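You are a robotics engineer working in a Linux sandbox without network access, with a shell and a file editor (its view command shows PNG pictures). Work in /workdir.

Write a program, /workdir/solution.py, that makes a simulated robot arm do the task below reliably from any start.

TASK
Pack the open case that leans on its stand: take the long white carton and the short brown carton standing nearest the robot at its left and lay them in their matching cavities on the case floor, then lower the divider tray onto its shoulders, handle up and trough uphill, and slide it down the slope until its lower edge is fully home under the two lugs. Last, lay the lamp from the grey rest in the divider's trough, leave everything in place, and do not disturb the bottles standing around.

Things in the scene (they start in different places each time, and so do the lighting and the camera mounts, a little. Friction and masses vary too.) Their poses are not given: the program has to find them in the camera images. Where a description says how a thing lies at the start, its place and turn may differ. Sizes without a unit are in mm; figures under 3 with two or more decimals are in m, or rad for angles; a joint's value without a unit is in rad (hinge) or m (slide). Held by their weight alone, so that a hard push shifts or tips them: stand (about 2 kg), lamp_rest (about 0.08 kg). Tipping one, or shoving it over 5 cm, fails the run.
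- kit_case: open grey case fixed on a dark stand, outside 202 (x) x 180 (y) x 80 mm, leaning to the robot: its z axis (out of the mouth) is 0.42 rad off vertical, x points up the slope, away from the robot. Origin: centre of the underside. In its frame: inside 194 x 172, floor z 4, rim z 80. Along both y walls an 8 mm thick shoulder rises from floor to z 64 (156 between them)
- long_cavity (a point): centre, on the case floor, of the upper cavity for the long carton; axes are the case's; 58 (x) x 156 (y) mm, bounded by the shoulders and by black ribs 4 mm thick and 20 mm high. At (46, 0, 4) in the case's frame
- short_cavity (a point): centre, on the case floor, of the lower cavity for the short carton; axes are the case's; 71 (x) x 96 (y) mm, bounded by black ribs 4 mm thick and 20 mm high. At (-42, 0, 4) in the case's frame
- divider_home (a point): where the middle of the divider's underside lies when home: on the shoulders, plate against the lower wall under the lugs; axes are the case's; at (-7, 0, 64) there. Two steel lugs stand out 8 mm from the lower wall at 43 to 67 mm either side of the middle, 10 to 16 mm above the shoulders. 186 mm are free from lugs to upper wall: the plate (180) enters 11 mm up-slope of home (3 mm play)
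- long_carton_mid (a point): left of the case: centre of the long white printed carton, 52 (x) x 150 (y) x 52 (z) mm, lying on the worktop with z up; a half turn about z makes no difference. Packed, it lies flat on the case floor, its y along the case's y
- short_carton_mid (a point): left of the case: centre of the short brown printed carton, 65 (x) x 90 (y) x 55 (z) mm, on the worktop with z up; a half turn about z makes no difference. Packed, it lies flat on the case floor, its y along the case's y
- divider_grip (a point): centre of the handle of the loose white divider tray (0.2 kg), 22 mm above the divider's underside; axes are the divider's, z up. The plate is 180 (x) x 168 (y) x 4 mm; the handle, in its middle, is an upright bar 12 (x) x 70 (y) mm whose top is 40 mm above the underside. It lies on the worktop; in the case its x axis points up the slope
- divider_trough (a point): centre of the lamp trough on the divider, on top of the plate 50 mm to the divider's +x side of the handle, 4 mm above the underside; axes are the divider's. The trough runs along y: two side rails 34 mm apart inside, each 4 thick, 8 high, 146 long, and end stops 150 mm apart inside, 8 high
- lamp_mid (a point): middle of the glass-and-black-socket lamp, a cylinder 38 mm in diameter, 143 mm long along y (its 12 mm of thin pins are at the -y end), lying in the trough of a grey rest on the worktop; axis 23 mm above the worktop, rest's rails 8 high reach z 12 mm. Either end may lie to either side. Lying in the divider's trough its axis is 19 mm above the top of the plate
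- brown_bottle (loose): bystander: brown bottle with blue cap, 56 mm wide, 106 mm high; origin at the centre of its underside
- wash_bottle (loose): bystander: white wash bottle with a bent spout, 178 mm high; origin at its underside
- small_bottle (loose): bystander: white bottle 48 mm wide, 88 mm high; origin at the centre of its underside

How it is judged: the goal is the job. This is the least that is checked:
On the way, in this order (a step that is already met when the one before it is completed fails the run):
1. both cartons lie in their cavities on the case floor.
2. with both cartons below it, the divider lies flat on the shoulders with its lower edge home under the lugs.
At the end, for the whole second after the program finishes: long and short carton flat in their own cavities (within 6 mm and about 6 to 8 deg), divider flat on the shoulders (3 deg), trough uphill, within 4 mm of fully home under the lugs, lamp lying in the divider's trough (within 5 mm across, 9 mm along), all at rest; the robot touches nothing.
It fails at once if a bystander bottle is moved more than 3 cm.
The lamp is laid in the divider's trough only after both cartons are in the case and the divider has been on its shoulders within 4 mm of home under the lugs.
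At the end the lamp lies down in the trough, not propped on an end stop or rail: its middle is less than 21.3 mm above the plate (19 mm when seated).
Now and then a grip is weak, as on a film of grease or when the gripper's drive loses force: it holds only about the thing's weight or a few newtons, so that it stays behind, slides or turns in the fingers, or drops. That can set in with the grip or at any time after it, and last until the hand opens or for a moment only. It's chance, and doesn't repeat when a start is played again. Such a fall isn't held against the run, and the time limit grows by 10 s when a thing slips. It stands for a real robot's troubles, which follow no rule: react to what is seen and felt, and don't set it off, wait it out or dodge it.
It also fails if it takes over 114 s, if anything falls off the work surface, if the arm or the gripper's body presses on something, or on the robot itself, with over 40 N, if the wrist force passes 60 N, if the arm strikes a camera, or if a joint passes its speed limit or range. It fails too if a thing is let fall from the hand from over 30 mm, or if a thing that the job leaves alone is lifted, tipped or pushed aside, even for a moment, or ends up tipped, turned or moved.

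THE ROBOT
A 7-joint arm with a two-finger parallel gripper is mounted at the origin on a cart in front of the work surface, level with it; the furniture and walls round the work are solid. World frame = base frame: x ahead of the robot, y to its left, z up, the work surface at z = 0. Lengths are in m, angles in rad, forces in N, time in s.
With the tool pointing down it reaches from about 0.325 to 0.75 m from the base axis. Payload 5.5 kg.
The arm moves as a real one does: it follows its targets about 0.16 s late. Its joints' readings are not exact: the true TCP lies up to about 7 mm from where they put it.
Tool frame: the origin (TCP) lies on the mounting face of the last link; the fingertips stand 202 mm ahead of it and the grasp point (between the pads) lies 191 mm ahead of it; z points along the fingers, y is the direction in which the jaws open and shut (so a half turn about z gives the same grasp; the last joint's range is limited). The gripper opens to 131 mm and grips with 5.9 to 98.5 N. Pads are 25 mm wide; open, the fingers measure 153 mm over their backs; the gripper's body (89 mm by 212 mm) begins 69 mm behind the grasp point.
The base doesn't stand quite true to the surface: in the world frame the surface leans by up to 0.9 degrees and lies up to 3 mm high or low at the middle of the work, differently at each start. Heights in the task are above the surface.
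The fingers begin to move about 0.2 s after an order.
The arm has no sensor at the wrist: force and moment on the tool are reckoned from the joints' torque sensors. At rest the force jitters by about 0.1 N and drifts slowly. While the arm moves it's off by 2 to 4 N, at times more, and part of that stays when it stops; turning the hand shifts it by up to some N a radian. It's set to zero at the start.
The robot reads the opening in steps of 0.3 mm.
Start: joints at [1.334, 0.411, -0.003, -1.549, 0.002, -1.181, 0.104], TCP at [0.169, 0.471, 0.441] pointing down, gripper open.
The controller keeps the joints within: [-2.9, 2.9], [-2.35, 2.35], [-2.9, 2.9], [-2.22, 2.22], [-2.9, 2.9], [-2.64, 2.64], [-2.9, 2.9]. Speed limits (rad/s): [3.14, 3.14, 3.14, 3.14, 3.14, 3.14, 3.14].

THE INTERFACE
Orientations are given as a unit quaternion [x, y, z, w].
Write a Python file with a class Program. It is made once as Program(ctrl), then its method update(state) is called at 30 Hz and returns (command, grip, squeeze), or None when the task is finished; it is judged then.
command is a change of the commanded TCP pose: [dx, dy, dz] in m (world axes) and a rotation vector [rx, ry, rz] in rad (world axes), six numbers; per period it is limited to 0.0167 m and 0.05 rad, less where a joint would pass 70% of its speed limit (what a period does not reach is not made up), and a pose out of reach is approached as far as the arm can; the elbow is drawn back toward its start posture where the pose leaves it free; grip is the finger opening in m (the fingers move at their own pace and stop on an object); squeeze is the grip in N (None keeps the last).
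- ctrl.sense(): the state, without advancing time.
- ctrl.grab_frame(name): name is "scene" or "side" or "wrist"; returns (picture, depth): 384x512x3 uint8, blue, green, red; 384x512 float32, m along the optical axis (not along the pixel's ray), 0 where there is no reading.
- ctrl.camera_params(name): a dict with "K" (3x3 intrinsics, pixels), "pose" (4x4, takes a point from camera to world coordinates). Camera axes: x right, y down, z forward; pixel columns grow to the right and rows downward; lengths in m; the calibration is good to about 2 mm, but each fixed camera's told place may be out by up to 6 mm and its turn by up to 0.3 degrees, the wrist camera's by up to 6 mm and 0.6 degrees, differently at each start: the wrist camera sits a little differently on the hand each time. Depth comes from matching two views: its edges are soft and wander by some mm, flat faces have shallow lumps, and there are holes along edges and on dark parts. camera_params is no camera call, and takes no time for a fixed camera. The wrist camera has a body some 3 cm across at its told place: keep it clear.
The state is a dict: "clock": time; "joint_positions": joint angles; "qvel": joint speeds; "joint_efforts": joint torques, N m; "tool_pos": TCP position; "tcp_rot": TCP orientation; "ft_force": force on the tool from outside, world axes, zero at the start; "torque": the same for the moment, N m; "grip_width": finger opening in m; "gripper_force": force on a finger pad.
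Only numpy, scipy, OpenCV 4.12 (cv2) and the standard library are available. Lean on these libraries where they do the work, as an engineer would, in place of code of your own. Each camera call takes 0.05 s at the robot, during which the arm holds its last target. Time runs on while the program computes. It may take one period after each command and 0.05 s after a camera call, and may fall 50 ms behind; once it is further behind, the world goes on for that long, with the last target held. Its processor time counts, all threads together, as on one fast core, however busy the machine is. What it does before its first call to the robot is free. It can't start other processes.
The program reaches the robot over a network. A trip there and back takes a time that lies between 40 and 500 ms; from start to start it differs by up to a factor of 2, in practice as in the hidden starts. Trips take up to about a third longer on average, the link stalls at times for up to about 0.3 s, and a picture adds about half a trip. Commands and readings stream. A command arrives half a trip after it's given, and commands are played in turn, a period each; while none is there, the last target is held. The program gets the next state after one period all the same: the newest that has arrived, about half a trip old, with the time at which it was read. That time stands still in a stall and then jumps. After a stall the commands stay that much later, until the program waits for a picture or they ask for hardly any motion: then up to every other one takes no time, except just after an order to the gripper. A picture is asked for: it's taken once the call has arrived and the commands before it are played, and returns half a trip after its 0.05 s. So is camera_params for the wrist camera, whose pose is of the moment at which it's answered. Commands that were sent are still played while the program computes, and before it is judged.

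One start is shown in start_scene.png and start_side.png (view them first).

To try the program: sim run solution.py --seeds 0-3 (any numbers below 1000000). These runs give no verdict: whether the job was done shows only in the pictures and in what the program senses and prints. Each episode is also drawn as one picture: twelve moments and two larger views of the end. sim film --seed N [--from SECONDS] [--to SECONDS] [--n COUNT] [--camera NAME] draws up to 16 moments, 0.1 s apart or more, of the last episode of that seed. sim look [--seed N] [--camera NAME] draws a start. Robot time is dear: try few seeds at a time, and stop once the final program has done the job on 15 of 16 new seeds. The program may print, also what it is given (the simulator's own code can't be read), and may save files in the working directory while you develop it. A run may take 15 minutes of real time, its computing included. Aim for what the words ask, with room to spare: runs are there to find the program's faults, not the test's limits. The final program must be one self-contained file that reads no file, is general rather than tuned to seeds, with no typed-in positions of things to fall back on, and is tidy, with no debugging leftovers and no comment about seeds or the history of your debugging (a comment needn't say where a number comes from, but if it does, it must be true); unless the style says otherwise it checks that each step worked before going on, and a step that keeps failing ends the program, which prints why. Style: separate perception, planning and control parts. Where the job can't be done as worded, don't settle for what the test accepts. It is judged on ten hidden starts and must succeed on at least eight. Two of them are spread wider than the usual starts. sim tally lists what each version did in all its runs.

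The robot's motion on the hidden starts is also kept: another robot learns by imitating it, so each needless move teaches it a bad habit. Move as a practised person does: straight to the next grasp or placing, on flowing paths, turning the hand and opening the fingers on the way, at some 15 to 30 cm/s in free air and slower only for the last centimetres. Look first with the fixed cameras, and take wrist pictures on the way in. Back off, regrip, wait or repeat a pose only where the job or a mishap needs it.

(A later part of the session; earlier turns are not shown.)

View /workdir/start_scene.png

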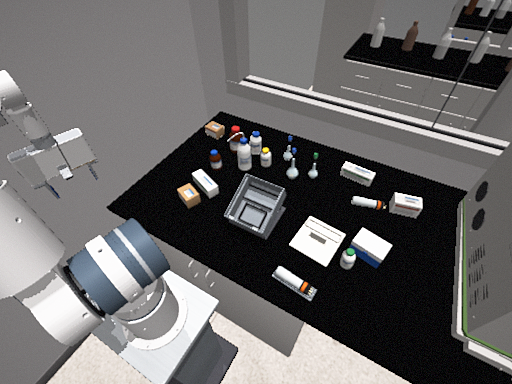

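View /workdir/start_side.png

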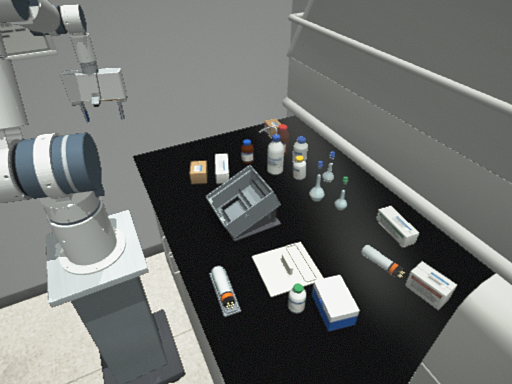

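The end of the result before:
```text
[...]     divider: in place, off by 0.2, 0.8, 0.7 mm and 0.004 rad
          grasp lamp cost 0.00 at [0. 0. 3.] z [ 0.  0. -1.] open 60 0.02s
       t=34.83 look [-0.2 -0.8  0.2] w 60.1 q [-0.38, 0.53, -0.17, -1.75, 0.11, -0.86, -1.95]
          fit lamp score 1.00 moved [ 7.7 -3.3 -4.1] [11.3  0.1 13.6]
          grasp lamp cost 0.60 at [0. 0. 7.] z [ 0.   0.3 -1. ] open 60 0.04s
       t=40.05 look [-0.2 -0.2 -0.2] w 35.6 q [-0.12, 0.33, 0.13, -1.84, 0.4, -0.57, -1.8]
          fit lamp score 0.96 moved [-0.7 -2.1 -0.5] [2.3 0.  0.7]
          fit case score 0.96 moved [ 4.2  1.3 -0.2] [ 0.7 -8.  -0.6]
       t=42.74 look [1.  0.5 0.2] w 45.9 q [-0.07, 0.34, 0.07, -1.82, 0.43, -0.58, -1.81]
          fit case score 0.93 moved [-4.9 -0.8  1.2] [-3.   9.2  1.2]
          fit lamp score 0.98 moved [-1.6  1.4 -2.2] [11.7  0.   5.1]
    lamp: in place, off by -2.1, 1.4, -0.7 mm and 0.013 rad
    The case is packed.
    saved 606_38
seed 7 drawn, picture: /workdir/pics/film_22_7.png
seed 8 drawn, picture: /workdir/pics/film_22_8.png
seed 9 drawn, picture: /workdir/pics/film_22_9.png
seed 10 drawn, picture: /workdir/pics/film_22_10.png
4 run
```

```bash
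cd /workdir; PYTHONPATH=dev python3 - <<'E'
from ed import sub
sub('parts/2_perc.py',
("def points_for(self, name, view, margin=2.5 * MM)","def points_for(self, name, view, margin=5 * MM)"),
("if contour and gate < 5 * MM:","if contour and gate < 9 * MM:"),
("[18, 15, 12, 10, 8, 6, 4.5, 3.5, 2.5, 2, 2]","[18, 15, 12, 8, 6, 4.5, 3.5, 2.5, 2, 2]"))
E
cat parts/[1-4]*.py > solution.py
cat > dev/replay.py <<'E'
# re-run the perception over a recorded run, with the same calls as live
import pickle,sys,time
exec(open('solution.py').read())
np.set_printoptions(precision=1,suppress=True,linewidth=200)
IT={i.name:i for i in ITEMS}
for tag in sys.argv[1:]:
    R=pickle.load(open(f'data/run_{tag}.pkl','rb'));print('==',tag)
    sc=Scene([View(*f) for f in R['fixed'][:2]]);new=[];held=None
    for j,(im,dp,K,P,H,st) in enumerate(R['views']):
        t=time.process_time()
        v=View(im,dp,K,P,nearest=.11);v.keep(~on_fingers(apply(inv(H),v.points),st['grip_width']));sc.take_in(v)
        F=[f for f in R['fits'] if f[0]==j];o=f'{j:2d} '
        if st['gripper_force']>3:
            n,g=F[0][1:3];sc.poses[n]=None
            G=sc.measure_held(IT[n],H,Grasp(inv(g)@H,0,0),v);p=H@inv(G.hand);new.append((j,n,g,p,1));c0=sc.poses['case']
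            o+=f"held {n[:5]} hand-frame shift {((p[:3,3]-g[:3,3])@H[:3,:3])*1000} case {sc.measure('case',v)}";held=n
            o+=f" {(inv(c0@shift(z=.08))@sc.poses['case']@shift(z=.08))[:3,3]*1000}"
        elif F[0][1] in('case',) or (F[0][1]=='divider' and held=='lamp'):
            n=held;old=[f[3] for f in R['fits'] if f[1]==n and f[0]<j][-1]
            sc.poses[n]=sc.poses[IT[n].host]@(IT[n].seat if n=='divider' else IT[n].let_go)@turn(np.pi*Z*(old[:3,0]@sc.poses['case'][:3,0]<0));c0=sc.poses['case']
            o+=f"check case {sc.measure('case',v)} {(inv(c0@shift(z=.08))@sc.poses['case']@shift(z=.08))[:3,3]*1000} {agreement(CASE,sc.poses['case'],v):.2f}"
            for m in [n]+(['short carton'] if n=='long carton' and sc.in_case(sc.poses['short carton']) else []):
                o+=f" {m[:5]} {sc.measure(m,v)} {sc.seat_error(IT[m])*[1,1,1,1000]}";new.append((j,m,c0,sc.poses[m],1))
        else:
            n=F[0][1];sc.poses[n]=F[0][2];ok=sc.measure(n,v);pk=choose_pick(IT[n],sc,H)
            o+=f"pick {n[:5]} {ok} {(inv(F[0][3])@sc.poses[n])[:3,3]*1000} cost {pk.grasp.cost:.2f} open {pk.opening*1000:.0f}"
            if pk.grasp.cost>0:
                h=sc.poses[n]@min(IT[n].grasps[:len(IT[n].grasps)],key=lambda g:g.cost+angle_between(sc.poses[n]@g.hand,H)).hand
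                ob=sc.without(sc.cloud,[n],.008)
                for z in (0,.04):
                    L=apply(inv(raised(h,z*Z)),ob);d=distance_to_hand(L,pk.opening);m=(d<[.005,.005,.014,.014]).any(1)
                    o+=f'\n      near {m.sum()} {np.round(L[m][:4]*1000).tolist()} reach {reachable(h)}'
            sc.forget(n)
        new.append((j,'case',None,sc.poses['case'],1))
        print(o,f'{time.process_time()-t:.2f}s')
    R['fits']=new;pickle.dump(R,open(f'data/run_re{tag}.pkl','wb'))
E
OMP_NUM_THREADS=1 python3 dev/replay.py 511_10 564_21 595_-19 606_38 640_-37 640_-60
```

```text
== 511_10
 0 pick short True [ 0.  0. -0.] cost 0.00 open 89 0.09s
 1 held short hand-frame shift [-0.6 -0.1 -0.2] case True [ 1.7 -2.3  0. ] 0.19s
 2 held short hand-frame shift [-1.8  0.  -2.9] case True [-0.2 -1.6  0.5] 0.19s
 3 check case True [ 0.7 -1.6  2.9] 0.99 short True [-2.5  2.5 -0.4  5.5] 0.20s
 4 pick long  True [ 0.  0. -0.] cost 0.68 open 76
      near 208 [[-56.0, 73.0, -64.0], [-56.0, 72.0, -68.0], [-56.0, 72.0, -72.0], [-55.0, 73.0, -74.0]] reach True
      near 27 [[-58.0, 80.0, -65.0], [-52.0, 81.0, -59.0], [-55.0, 80.0, -63.0], [-55.0, 84.0, -64.0]] reach True 0.29s
 5 held long  hand-frame shift [-0.6  0.4  1.3] case True [-2.1  2.1 -3.3] 0.19s
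 6 held long  hand-frame shift [-0.1  0.1 -0.1] case True [ 0.3 -0.5 -0.1] 0.18s
 7 check case True [-0.1  0.3  1.5] 0.99 long  True [-2.6  1.2  0.5  5.9] short True [-2.5  5.8 -0.1 19.9] 0.27s
 8 pick divid True [ 0.  0. -0.] cost 0.00 open 36 0.13s
 9 held divid hand-frame shift [-0.6  0.3 -0. ] case True [-1.3 -0.8  0. ] 0.23s
10 check case True [2.8 0.5 0.7] 0.95 divid True [-0.1 -1.2  0.2  3.7] 0.24s
== 564_21
 0 pick short True [-0. -0.  0.] cost 0.33 open 89
      near 104 [[-4.0, 94.0, -65.0], [-1.0, 90.0, -63.0], [-1.0, 91.0, -66.0], [3.0, 90.0, -60.0]] reach True
      near 0 [] reach True 0.19s
 1 held short hand-frame shift [-0.4  0.2  0.1] case True [-1.4  7.2  2. ] 0.20s
 2 check case True [-2.2  0.3  2.6] 1.00 short True [-0.8  1.3 -0.2  5.3] 0.21s
 3 pick long  True [ 0.  0. -0.] cost 0.00 open 76 0.13s
 4 pick long  True [-0. -0. -0.] cost 0.00 open 76 0.12s
 5 held long  hand-frame shift [-3.2 -0.1  0.3] case True [ 1.9  1.3 -3.5] 0.20s
 6 check case True [-2.9 -0.1  0.4] 0.99 long  True [-2.8  1.3  0.6  1.6] short True [-2.6  1.8  0.3 21.2] 0.32s
 7 pick divid True [-0.1  0.   0. ] cost 0.00 open 36 0.16s
 8 held divid hand-frame shift [-2.9  0.2  0.1] case True [ 4.1 -0.9  0.1] 0.23s
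 9 check case True [-3.7  0.3  0.6] 0.93 divid True [0.2 0.6 0.4 2.2] 0.24s
10 pick lamp True [-0.  0.  0.] cost 0.00 open 60 0.12s
11 held lamp hand-frame shift [-0.7  0.1 -0.7] case True [ 2.7  1.1 -1.3] 0.21s
12 check case True [-2.7 -0.3  1.2] 0.94 lamp True [-2.2  0.2 -0.4  8. ] 0.22s
== 595_-19
 0 pick short True [ 0. -0. -0.] cost 0.00 open 89 0.11s
 1 held short hand-frame shift [-1.4  0.4 -0.2] case True [ 4.6 -5.1 -0.7] 0.18s
 2 check case True [-3.3  0.8  1.2] 0.99 short True [-2.4  1.1 -0.2  7.5] 0.22s
 3 pick long  True [-0.  0. -0.] cost 0.00 open 76 0.11s
 4 pick long  True [0. 0. 0.] cost 0.00 open 76 0.14s
 5 held long  hand-frame shift [-3.   0.3  0.7] case True [ 3.   0.9 -2.2] 0.18s
 6 check case True [-3.4  0.4  1.6] 0.98 long  True [-2.7  1.6  0.6  6.6] short True [-2.5  1.2  0.4 21. ] 0.28s
 7 pick divid True [-0. -0.  0.] cost 0.00 open 36 0.16s
 8 held divid hand-frame shift [-1.3  0.6 -0.6] case True [ 4.8 -1.5 -0.9] 0.22s
 9 check case True [-2.8  1.2  2.1] 0.97 divid True [0.  1.  0.7 7. ] 0.25s
== 606_38
 0 pick short True [-0.  0. -0.] cost 0.00 open 89 0.12s
 1 held short hand-frame shift [-0.8 -0.3 -1.1] case True [-3.  -5.6 -1.8] 0.20s
 2 check case True [-0.2 -0.2  1. ] 0.99 short True [-2.3  1.3 -0.3  5.1] 0.24s
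 3 pick long  True [ 0. -0.  0.] cost 0.00 open 76 0.11s
 4 held long  hand-frame shift [-1.2 -0.4 -0.5] case True [ 0.3  1.4 -1. ] 0.17s
 5 check case True [-2.2 -1.2  0.8] 0.98 long  True [-2.6  1.2  0.6  4.8] short True [-2.4  2.   0.4 30.1] 0.27s
 6 pick divid True [-0.1 -0.  -0. ] cost 0.60 open 36
      near 4 [[31.0, -32.0, -180.0], [31.0, 19.0, -181.0], [32.0, 28.0, -180.0], [32.0, 36.0, -181.0]] reach True
      near 4 [[30.0, -32.0, -140.0], [31.0, 20.0, -141.0], [31.0, 28.0, -140.0], [31.0, 36.0, -141.0]] reach True 0.21s
 7 held divid hand-frame shift [-2.3  0.1 -0.4] case True [ 4.9 -0.3 -0.7] 0.21s
 8 check case True [-3.2  0.1 -0.1] 0.96 divid True [0.2 0.8 0.7 4.3] 0.21s
 9 pick lamp True [ 0. -0. -0.] cost 0.60 open 60
      near 8 [[28.0, -69.0, -183.0], [28.0, -58.0, -183.0], [27.0, -41.0, -183.0], [27.0, 27.0, -183.0]] reach True
      near 8 [[27.0, -69.0, -143.0], [27.0, -58.0, -143.0], [26.0, -41.0, -143.0], [26.0, 27.0, -143.0]] reach True 0.16s
10 held lamp hand-frame shift [-3.2 -0.6 -0.5] case True [ 3.5  1.3 -0.2] 0.19s
11 check case True [-4.2 -0.5  1.1] 0.94 lamp True [-2.   0.6 -0.5 10.7] 0.21s
== 640_-37
 0 pick short True [0.  0.2 0. ] cost 0.00 open 89 0.10s
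 1 held short hand-frame shift [-1.1  0.3 -0.2] case True [ 3.1 -3.2 -2.8] 0.19s
 2 check case True [-4.6 -1.   1.1] 0.99 short True [-1.   2.8 -0.3  7.3] 0.19s
 3 pick long  True [-0.1 -0.1 -0. ] cost 0.00 open 76 0.12s
 4 held long  hand-frame shift [-1.2  0.3  1.4] case True [ 4.6  3.1 -2. ] 0.18s
 5 check case True [-4.8 -1.4  0.9] 0.98 long  True [-1.6 -1.5  0.4  6.5] short True [-2.6  2.8  0.1 18.6] 0.27s
 6 pick divid True [ 0.3 -0.   0. ] cost 0.00 open 36 0.14s
 7 held divid hand-frame shift [-0.2  0.5  0.4] case True [ 4.2  0.4 -1.4] 0.23s
 8 check case True [-3.  -0.8  0.4] 0.96 divid True [0.1 0.9 0.4 2. ] 0.24s
 9 pick lamp True [ 0.1 -0.2  0.7] cost 0.00 open 60 0.12s
10 held lamp hand-frame shift [-1.1 -0.  -0.8] case True [ 3.1  1.3 -0.8] 0.20s
11 check case True [-3.1 -0.7  0.9] 0.94 lamp True [-2.  -1.5 -0.4  9.2] 0.23s
== 640_-60
 0 pick short True [ 0. -0. -0.] cost 0.00 open 89 0.12s
 1 held short hand-frame shift [-1.   0.1 -0.1] case True [0.1 6.  1. ] 0.22s
 2 check case True [-2.8  1.3  0.5] 1.00 short True [-1.9  2.4 -0.1 12.4] 0.21s
 3 pick long  True [ 0.  0. -0.] cost 0.97 open 76
      near 4 [[-6.0, 88.0, -145.0], [-6.0, 89.0, -147.0], [-6.0, 90.0, -146.0], [-9.0, 103.0, -156.0]] reach True
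      near 4 [[-6.0, 89.0, -105.0], [-5.0, 89.0, -107.0], [-5.0, 90.0, -106.0], [-9.0, 103.0, -116.0]] reach True 0.29s
 4 held long  hand-frame shift [-1.2 -0.4  0.1] case True [ 2.9  1.5 -0.3] 0.21s
 5 check case True [-3.7 -0.7 -0.1] 1.00 long  True [-2.7  1.   0.6  4.1] short True [-2.3  2.3  0.7 24. ] 0.34s
 6 pick divid True [0.2 0.1 0. ] cost 0.00 open 36 0.17s
 7 held divid hand-frame shift [-1.4 -0.   2.6] case True [ 4.7 -1.7 -0.7] 0.22s
 8 check case True [-3.   1.5  0.1] 0.97 divid True [0.1 0.1 0.7 6.1] 0.25s
 9 pick lamp True [-0.   0.1  0.7] cost 0.00 open 60 0.13s
10 held lamp hand-frame shift [-0.3 -0.4  2.9] case True [ 1.5 -1.5  0.2] 0.21s
11 check case True [-2.8  2.4 -0.1] 0.97 lamp True [-2.   1.  -0.7  5.5] 0.24s
```

```bash
cd /workdir; cat > dev/t9.py <<'E'
import pickle,sys
exec(open('solution.py').read())
np.set_printoptions(precision=1,suppress=True,linewidth=200)
def meas(v,w):
    P=v.points;o=[]
    for s in SIDES:
        a=s*P[:,1]-w/2
        m=(a>3.5*MM)&(a<8*MM)&(abs(P[:,0]-.0105)<.003)&(P[:,2]>-.06)&(P[:,2]<-.003)
        k=np.polyfit(P[m,2],P[m,0],1)
        m2=(abs(a)<1.2*MM)&(abs(P[:,0])<.008)&(P[:,2]>-.035)&(P[:,2]<0)
        c=np.linalg.lstsq(np.c_[P[m2][:,[2,0]],np.ones(m2.sum())],P[m2,1],rcond=None)[0]
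        o+=[k[0]*1e3,(k[1]-.03*k[0])*1e3,c[0]*1e3,c[1]*1e3]
    m=(abs(P[:,0]-.025)<.004)&(P[:,2]<-.095)&(P[:,2]>-.125)
    c=np.linalg.lstsq(np.c_[P[m][:,[2,1]],np.ones(m.sum())],P[m,0],rcond=None)[0]
    return np.r_[o,c[:2]*1e3]
print('L: dx/dz x dy/dz dy/dx | R same | body dx/dz dx/dy')
for tag in '511_10 564_21 595_-19 606_38 640_-37 640_-60'.split():
    R=pickle.load(open(f'data/run_{tag}.pkl','rb'))
    A=np.array([meas(View(im,dp,K,inv(H)@P),st['grip_width']) for im,dp,K,P,H,st in R['views'] if st['gripper_force']<1 and st['grip_width']>.055])
    print(tag,A.mean(0),A.std(0))
E
python3 dev/t9.py
```

```text
L: dx/dz x dy/dz dy/dx | R same | body dx/dz dx/dy
511_10 [-3.7 10.8 13.6 -4.6 -8.  11.2  2.3  3.  -5.8  4.2] [ 5.1  0.1 11.4 21.4  1.   0.2  2.1 17.6  0.7  0.2]
564_21 [-2.1 11.2 -6.8 58.9 -1.9 10.8  7.5 18.  -2.4 -6.5] [  3.9   0.1  11.6 132.3   2.8   0.2   1.9  14.5   0.6   0.8]
595_-19 [ 5.5 11.   3.8  3.4  1.8 10.9  6.2  5.4  6.5 -1.4] [ 3.5  0.2  7.7  6.7  3.1  0.2  9.2 10.4  0.4  0.4]
606_38 [  0.4  11.1   2.3   6.5  -1.3  11.1 -12.9 -12.1  -0.5   0.6] [ 3.8  0.1 21.5 28.6  1.7  0.   5.1  9.1  0.6  0.4]
640_-37 [-1.4 11.3 13.9  1.  -2.1 10.7  2.1  2.5  0.3 -6.4] [ 3.7  0.1 27.7  2.1  2.4  0.   6.4 11.2  0.5  0.2]
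640_-60 [  1.3  11.1  33.1  21.8  -1.9  11.1  -5.6 -12.5  -2.3   1.2] [ 0.3  0.1 49.9 41.9  2.7  0.1  3.1  3.3  0.5  0.4]
```

```bash
cd /workdir; PYTHONPATH=dev python3 - <<'E'
from ed import sub
sub('parts/1_model.py',
('''def on_fingers(points, opening):
    """Which points in the hand frame belong to the fingers."""
    across = np.abs(points[:, 1]) - opening / 2
    return ((np.abs(points[:, 0]) < 16 * MM) & (across > -2 * MM) & (across < 17 * MM)
            & (points[:, 2] < FINGERTIP + 3 * MM))
''','''def on_hand(points, opening):
    """Which points in the hand frame belong to the hand itself."""
    x, y, z = np.abs(points[:, 0]), np.abs(points[:, 1]), points[:, 2]
    finger = (x < 16 * MM) & (y > opening / 2 - 2 * MM) & (y < opening / 2 + 17 * MM) & (z < 14 * MM)
    return finger | ((x < 45 * MM) & (y < 110 * MM) & (z < -60 * MM))
'''),("FINGERTIP = 11 * MM         # ahead of the grasp point\n",""),
("    entry_speed: float\n","    narrows: float          # height over it from which there is little play\n"),
("entry_speed=0.1, tolerance=(4.5, 4.5,","narrows=36 * MM, tolerance=(6, 6,"),
("entry_speed=0.035","narrows=39 * MM"),("entry_speed=0.08","narrows=15 * MM"))
sub('parts/2_perc.py',
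("def camera_offset(points, opening):",'''def camera_twist(points):
    """The turn that squares up the flat side of the gripper's body (points in the hand frame)."""
    side = points[np.all(np.abs(points - [25 * MM, 0, -0.112]) < [0.012, 0.09, 0.014], axis=1)]
    if len(side) < 500:
        return np.zeros(3)
    design = np.column_stack([side[:, 1:], np.ones(len(side))])
    flat = np.ones(len(side), bool)
    for _ in range(3):
        plane = np.linalg.lstsq(design[flat], side[flat, 0], rcond=None)[0]
        flat = np.abs(design @ plane - side[:, 0]) < 1 * MM
    return np.clip(np.cross([1, -plane[0], -plane[1]], X), -0.012, 0.012)


def camera_offset(points, opening):'''),
("    def locate(self, item, view):",'''    def still_there(self, item, view):
        return agreement(item.shape, self.poses[item.name], view) >= CONFIRMED

    def locate(self, item, view):'''))
sub('parts/3_plan.py',("FREE_SPEED = 0.27\n","""FREE_SPEED = 0.27
DESCENT_DRIFT = 0.01        # a straight descent ends this share of its length to the left
"""),
("def timed(",'''def way_in(item, goal, case, joints):
    """Waypoints that line a held item up over its place and lower it, slowly where it is tight."""
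    up = case[:3, 2]
    goal = raised(goal, -DESCENT_DRIFT * item.approach * case[:3, 1])
    # With the elbow at its stop the arm has to swivel fast, and strays unless given time.
    pace = 0.45 if abs(joints[3]) > JOINT_LIMITS[3] - 0.04 else 1.0
    return [(raised(goal, (item.approach - 8 * MM) * up), 0.13),
            (raised(goal, item.narrows * up), 0.12 * pace), (goal, 0.04 * pace)]


def timed('''))
sub('parts/4_ctrl.py',("on_fingers","on_hand"),
("""        \"\"\"Take the camera's told place on the hand and correct it by where it sees the pads.\"\"\"""","""        \"\"\"Take the camera's told place on the hand and correct it by how it sees the hand.\"\"\""""),
("""        pads = View(image, depth, self.matrix, told, nearest=0.11).points
        self.mount = raised(told, -camera_offset(pads, opening))
""","""        points = View(image, depth, self.matrix, told).points
        twist = turn(camera_twist(points))
        self.mount = raised(twist @ told, -camera_offset(apply(twist, points), opening))
"""),
("""        arm = self.arm
        up = self.scene.poses["case"][:3, 2]
        way = [(raised(goal, (item.approach - 8 * MM) * up), 0.13),
               (raised(goal, 10 * MM * up), item.entry_speed), (goal, 0.035)]
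        blocked = arm.force_guard(up, 6.0)
""","""        arm, case = self.arm, self.scene.poses["case"]
        way = way_in(item, goal, case, arm.state["joint_positions"])
        blocked = arm.force_guard(case[:3, 2], 6.0)
"""),
("""        for other in self.packed & {SHORT, LONG} if item in (SHORT, LONG) else ():
            if scene.locate(other, view):
                self.assess(other)
""","""        if item in (SHORT, LONG):
            for other in self.packed & {SHORT, LONG}:
                if not scene.still_there(other, view) and scene.locate(other, view):
                    self.assess(other)
"""))
sub('dev/replay.py',('on_fingers','on_hand'))
E
cat parts/[1-4]*.py > solution.py
cat > dev/t10.py <<'E'
import pickle
exec(open('solution.py').read())
np.set_printoptions(precision=1,suppress=True,linewidth=200)
for k in range(12):
    d=pickle.load(open(f'data/s{k}.pkl','rb'));st=d['st'];H=shift(*st['tool_pos']);H[:3,:3]=Rotation.from_quat(st['tcp_rot']).as_matrix();H=H@shift(z=.191)
    P=View(*d['wrist'][:2],d['wrist'][2]['K'],inv(H)@d['wrist'][2]['pose']).points
    r=camera_twist(P);print(r*1000,camera_twist(apply(turn(r),P))*1000,camera_offset(apply(turn(r),P),st['grip_width'])*1000)
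E
python3 dev/t10.py;  sim run dev/wrap.py --seeds 7,9,11,12 > data/log2.txt; grep -vE "^ +(fit|t=|grasp.*cost 0.00)" data/log2.txt; grep -E "fit" data/log2.txt | awk '{for(i=1;i<=NF;i++) if($i=="score") print $(i+1),$2}' | sort -n | head -5
```

```text
[-0.   1.2  0.8] [ 0. -0. -0.] [-2.   2.2 -0.8]
[-0.   1.   0.9] [ 0. -0. -0.] [-1.2 -3.6 -0. ]
[ 0.   2.4 -1.9] [-0.  0.  0.] [ 1.2  0.6 -1.9]
[ 0.  -0.5 -6.3] [ 0.  0. -0.] [-3.5  1.3  1.8]
[-0.   1.9  3.6] [ 0.  -0.1  0. ] [2.4 0.6 5.7]
[-0.   2.8  0.6] [-0.  0.  0.] [ 0.5  2.3 -3.1]
[ 0.  -1.  -6.7] [-0.  0.  0.] [5.5 1.9 3.5]
[ 0.   2.3 -6.9] [ 0. -0.  0.] [-0.5 -1.6 -0.7]
[-0.   6.4  3.8] [-0.   0.1  0. ] [ 0.7 -1.2 -0.5]
[ 0.   2.1 -3.1] [ 0. -0. -0.] [-3.7  2.3  2.9]
[ 0.  -6.4 -1.8] [ 0.  0. -0.] [ 1.4  2.8 -0.9]
[ 0.  -0.5  0.7] [ 0. -0. -0.] [-2.1 -3.4  3.5]
seed 7: ran (47.2 s, 1.52 s of it while the program computed)
  peaks (forces smoothed over 0.04 s; joint_speed as a share of its limit): {'wrist_N': 14.01, 'joint_speed': 0.43}
  printed:
    short carton: in place, off by -2.4, -0.1, -0.1 mm and 0.007 rad
          grasp long carton cost 0.75 at [ 0. 30. 11.] z [ 0.  0. -1.] open 76 0.11s
          grasp long carton cost 0.68 at [ 0. 15. 20.] z [ 0.  0. -1.] open 76 0.10s
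    long carton: in place, off by -2.6, 1.0, 0.6 mm and 0.006 rad
    divider: in place, off by -0.1, -1.3, 0.2 mm and 0.005 rad
    lamp: in place, off by -1.7, 1.5, -0.5 mm and 0.005 rad
    The case is packed.
    saved 511_10
seed 9: ran (36.71 s, 1.13 s of it while the program computed)
  peaks (forces smoothed over 0.04 s; joint_speed as a share of its limit): {'wrist_N': 30.26, 'joint_speed': 0.35}
  printed:
    short carton: in place, off by -2.4, -1.1, -0.1 mm and 0.009 rad
    long carton: in place, off by -2.6, 0.4, 0.6 mm and 0.006 rad
    Stopped: the case is not where it was.
    saved 595_-19
seed 11: ran (47.17 s, 1.58 s of it while the program computed)
  peaks (forces smoothed over 0.04 s; joint_speed as a share of its limit): {'wrist_N': 15.63, 'joint_speed': 0.7}
  printed:
    short carton: in place, off by -2.4, -0.3, -0.4 mm and 0.011 rad
    long carton: in place, off by -2.7, 1.2, 0.4 mm and 0.004 rad
    divider: in place, off by 0.0, -2.3, -0.2 mm and 0.004 rad
          grasp lamp cost 0.60 at [0. 0. 7.] z [ 0.   0.3 -1. ] open 46 0.08s
    lamp: in place, off by -1.7, 2.9, -0.4 mm and 0.007 rad
    The case is packed.
    saved 498_100
seed 12: ran (45.59 s, 1.5 s of it while the program computed)
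  peaks (forces smoothed over 0.04 s; joint_speed as a share of its limit): {'wrist_N': 11.99, 'joint_speed': 0.4}
  printed:
    short carton: in place, off by -2.6, -0.5, -0.2 mm and 0.003 rad
          grasp long carton cost 0.30 at [ 0.  0. 20.] z [ 0.  0. -1.] open 76 0.06s
          grasp long carton cost 0.30 at [ 0.  0. 20.] z [ 0.  0. -1.] open 76 0.05s
    long carton: in place, off by -2.3, 1.2, 0.4 mm and 0.006 rad
    divider: in place, off by 0.0, 0.3, -0.2 mm and 0.010 rad
    lamp: in place, off by -1.8, 0.7, -0.4 mm and 0.002 rad
    The case is packed.
    saved 573_76
seed 7 drawn, picture: /workdir/pics/film_26_7.png
seed 9 drawn, picture: /workdir/pics/film_26_9.png
seed 11 drawn, picture: /workdir/pics/film_26_11.png
seed 12 drawn, picture: /workdir/pics/film_26_12.png
4 run
0.59 case
0.91 case
0.91 case
0.94 case
0.95 case
```

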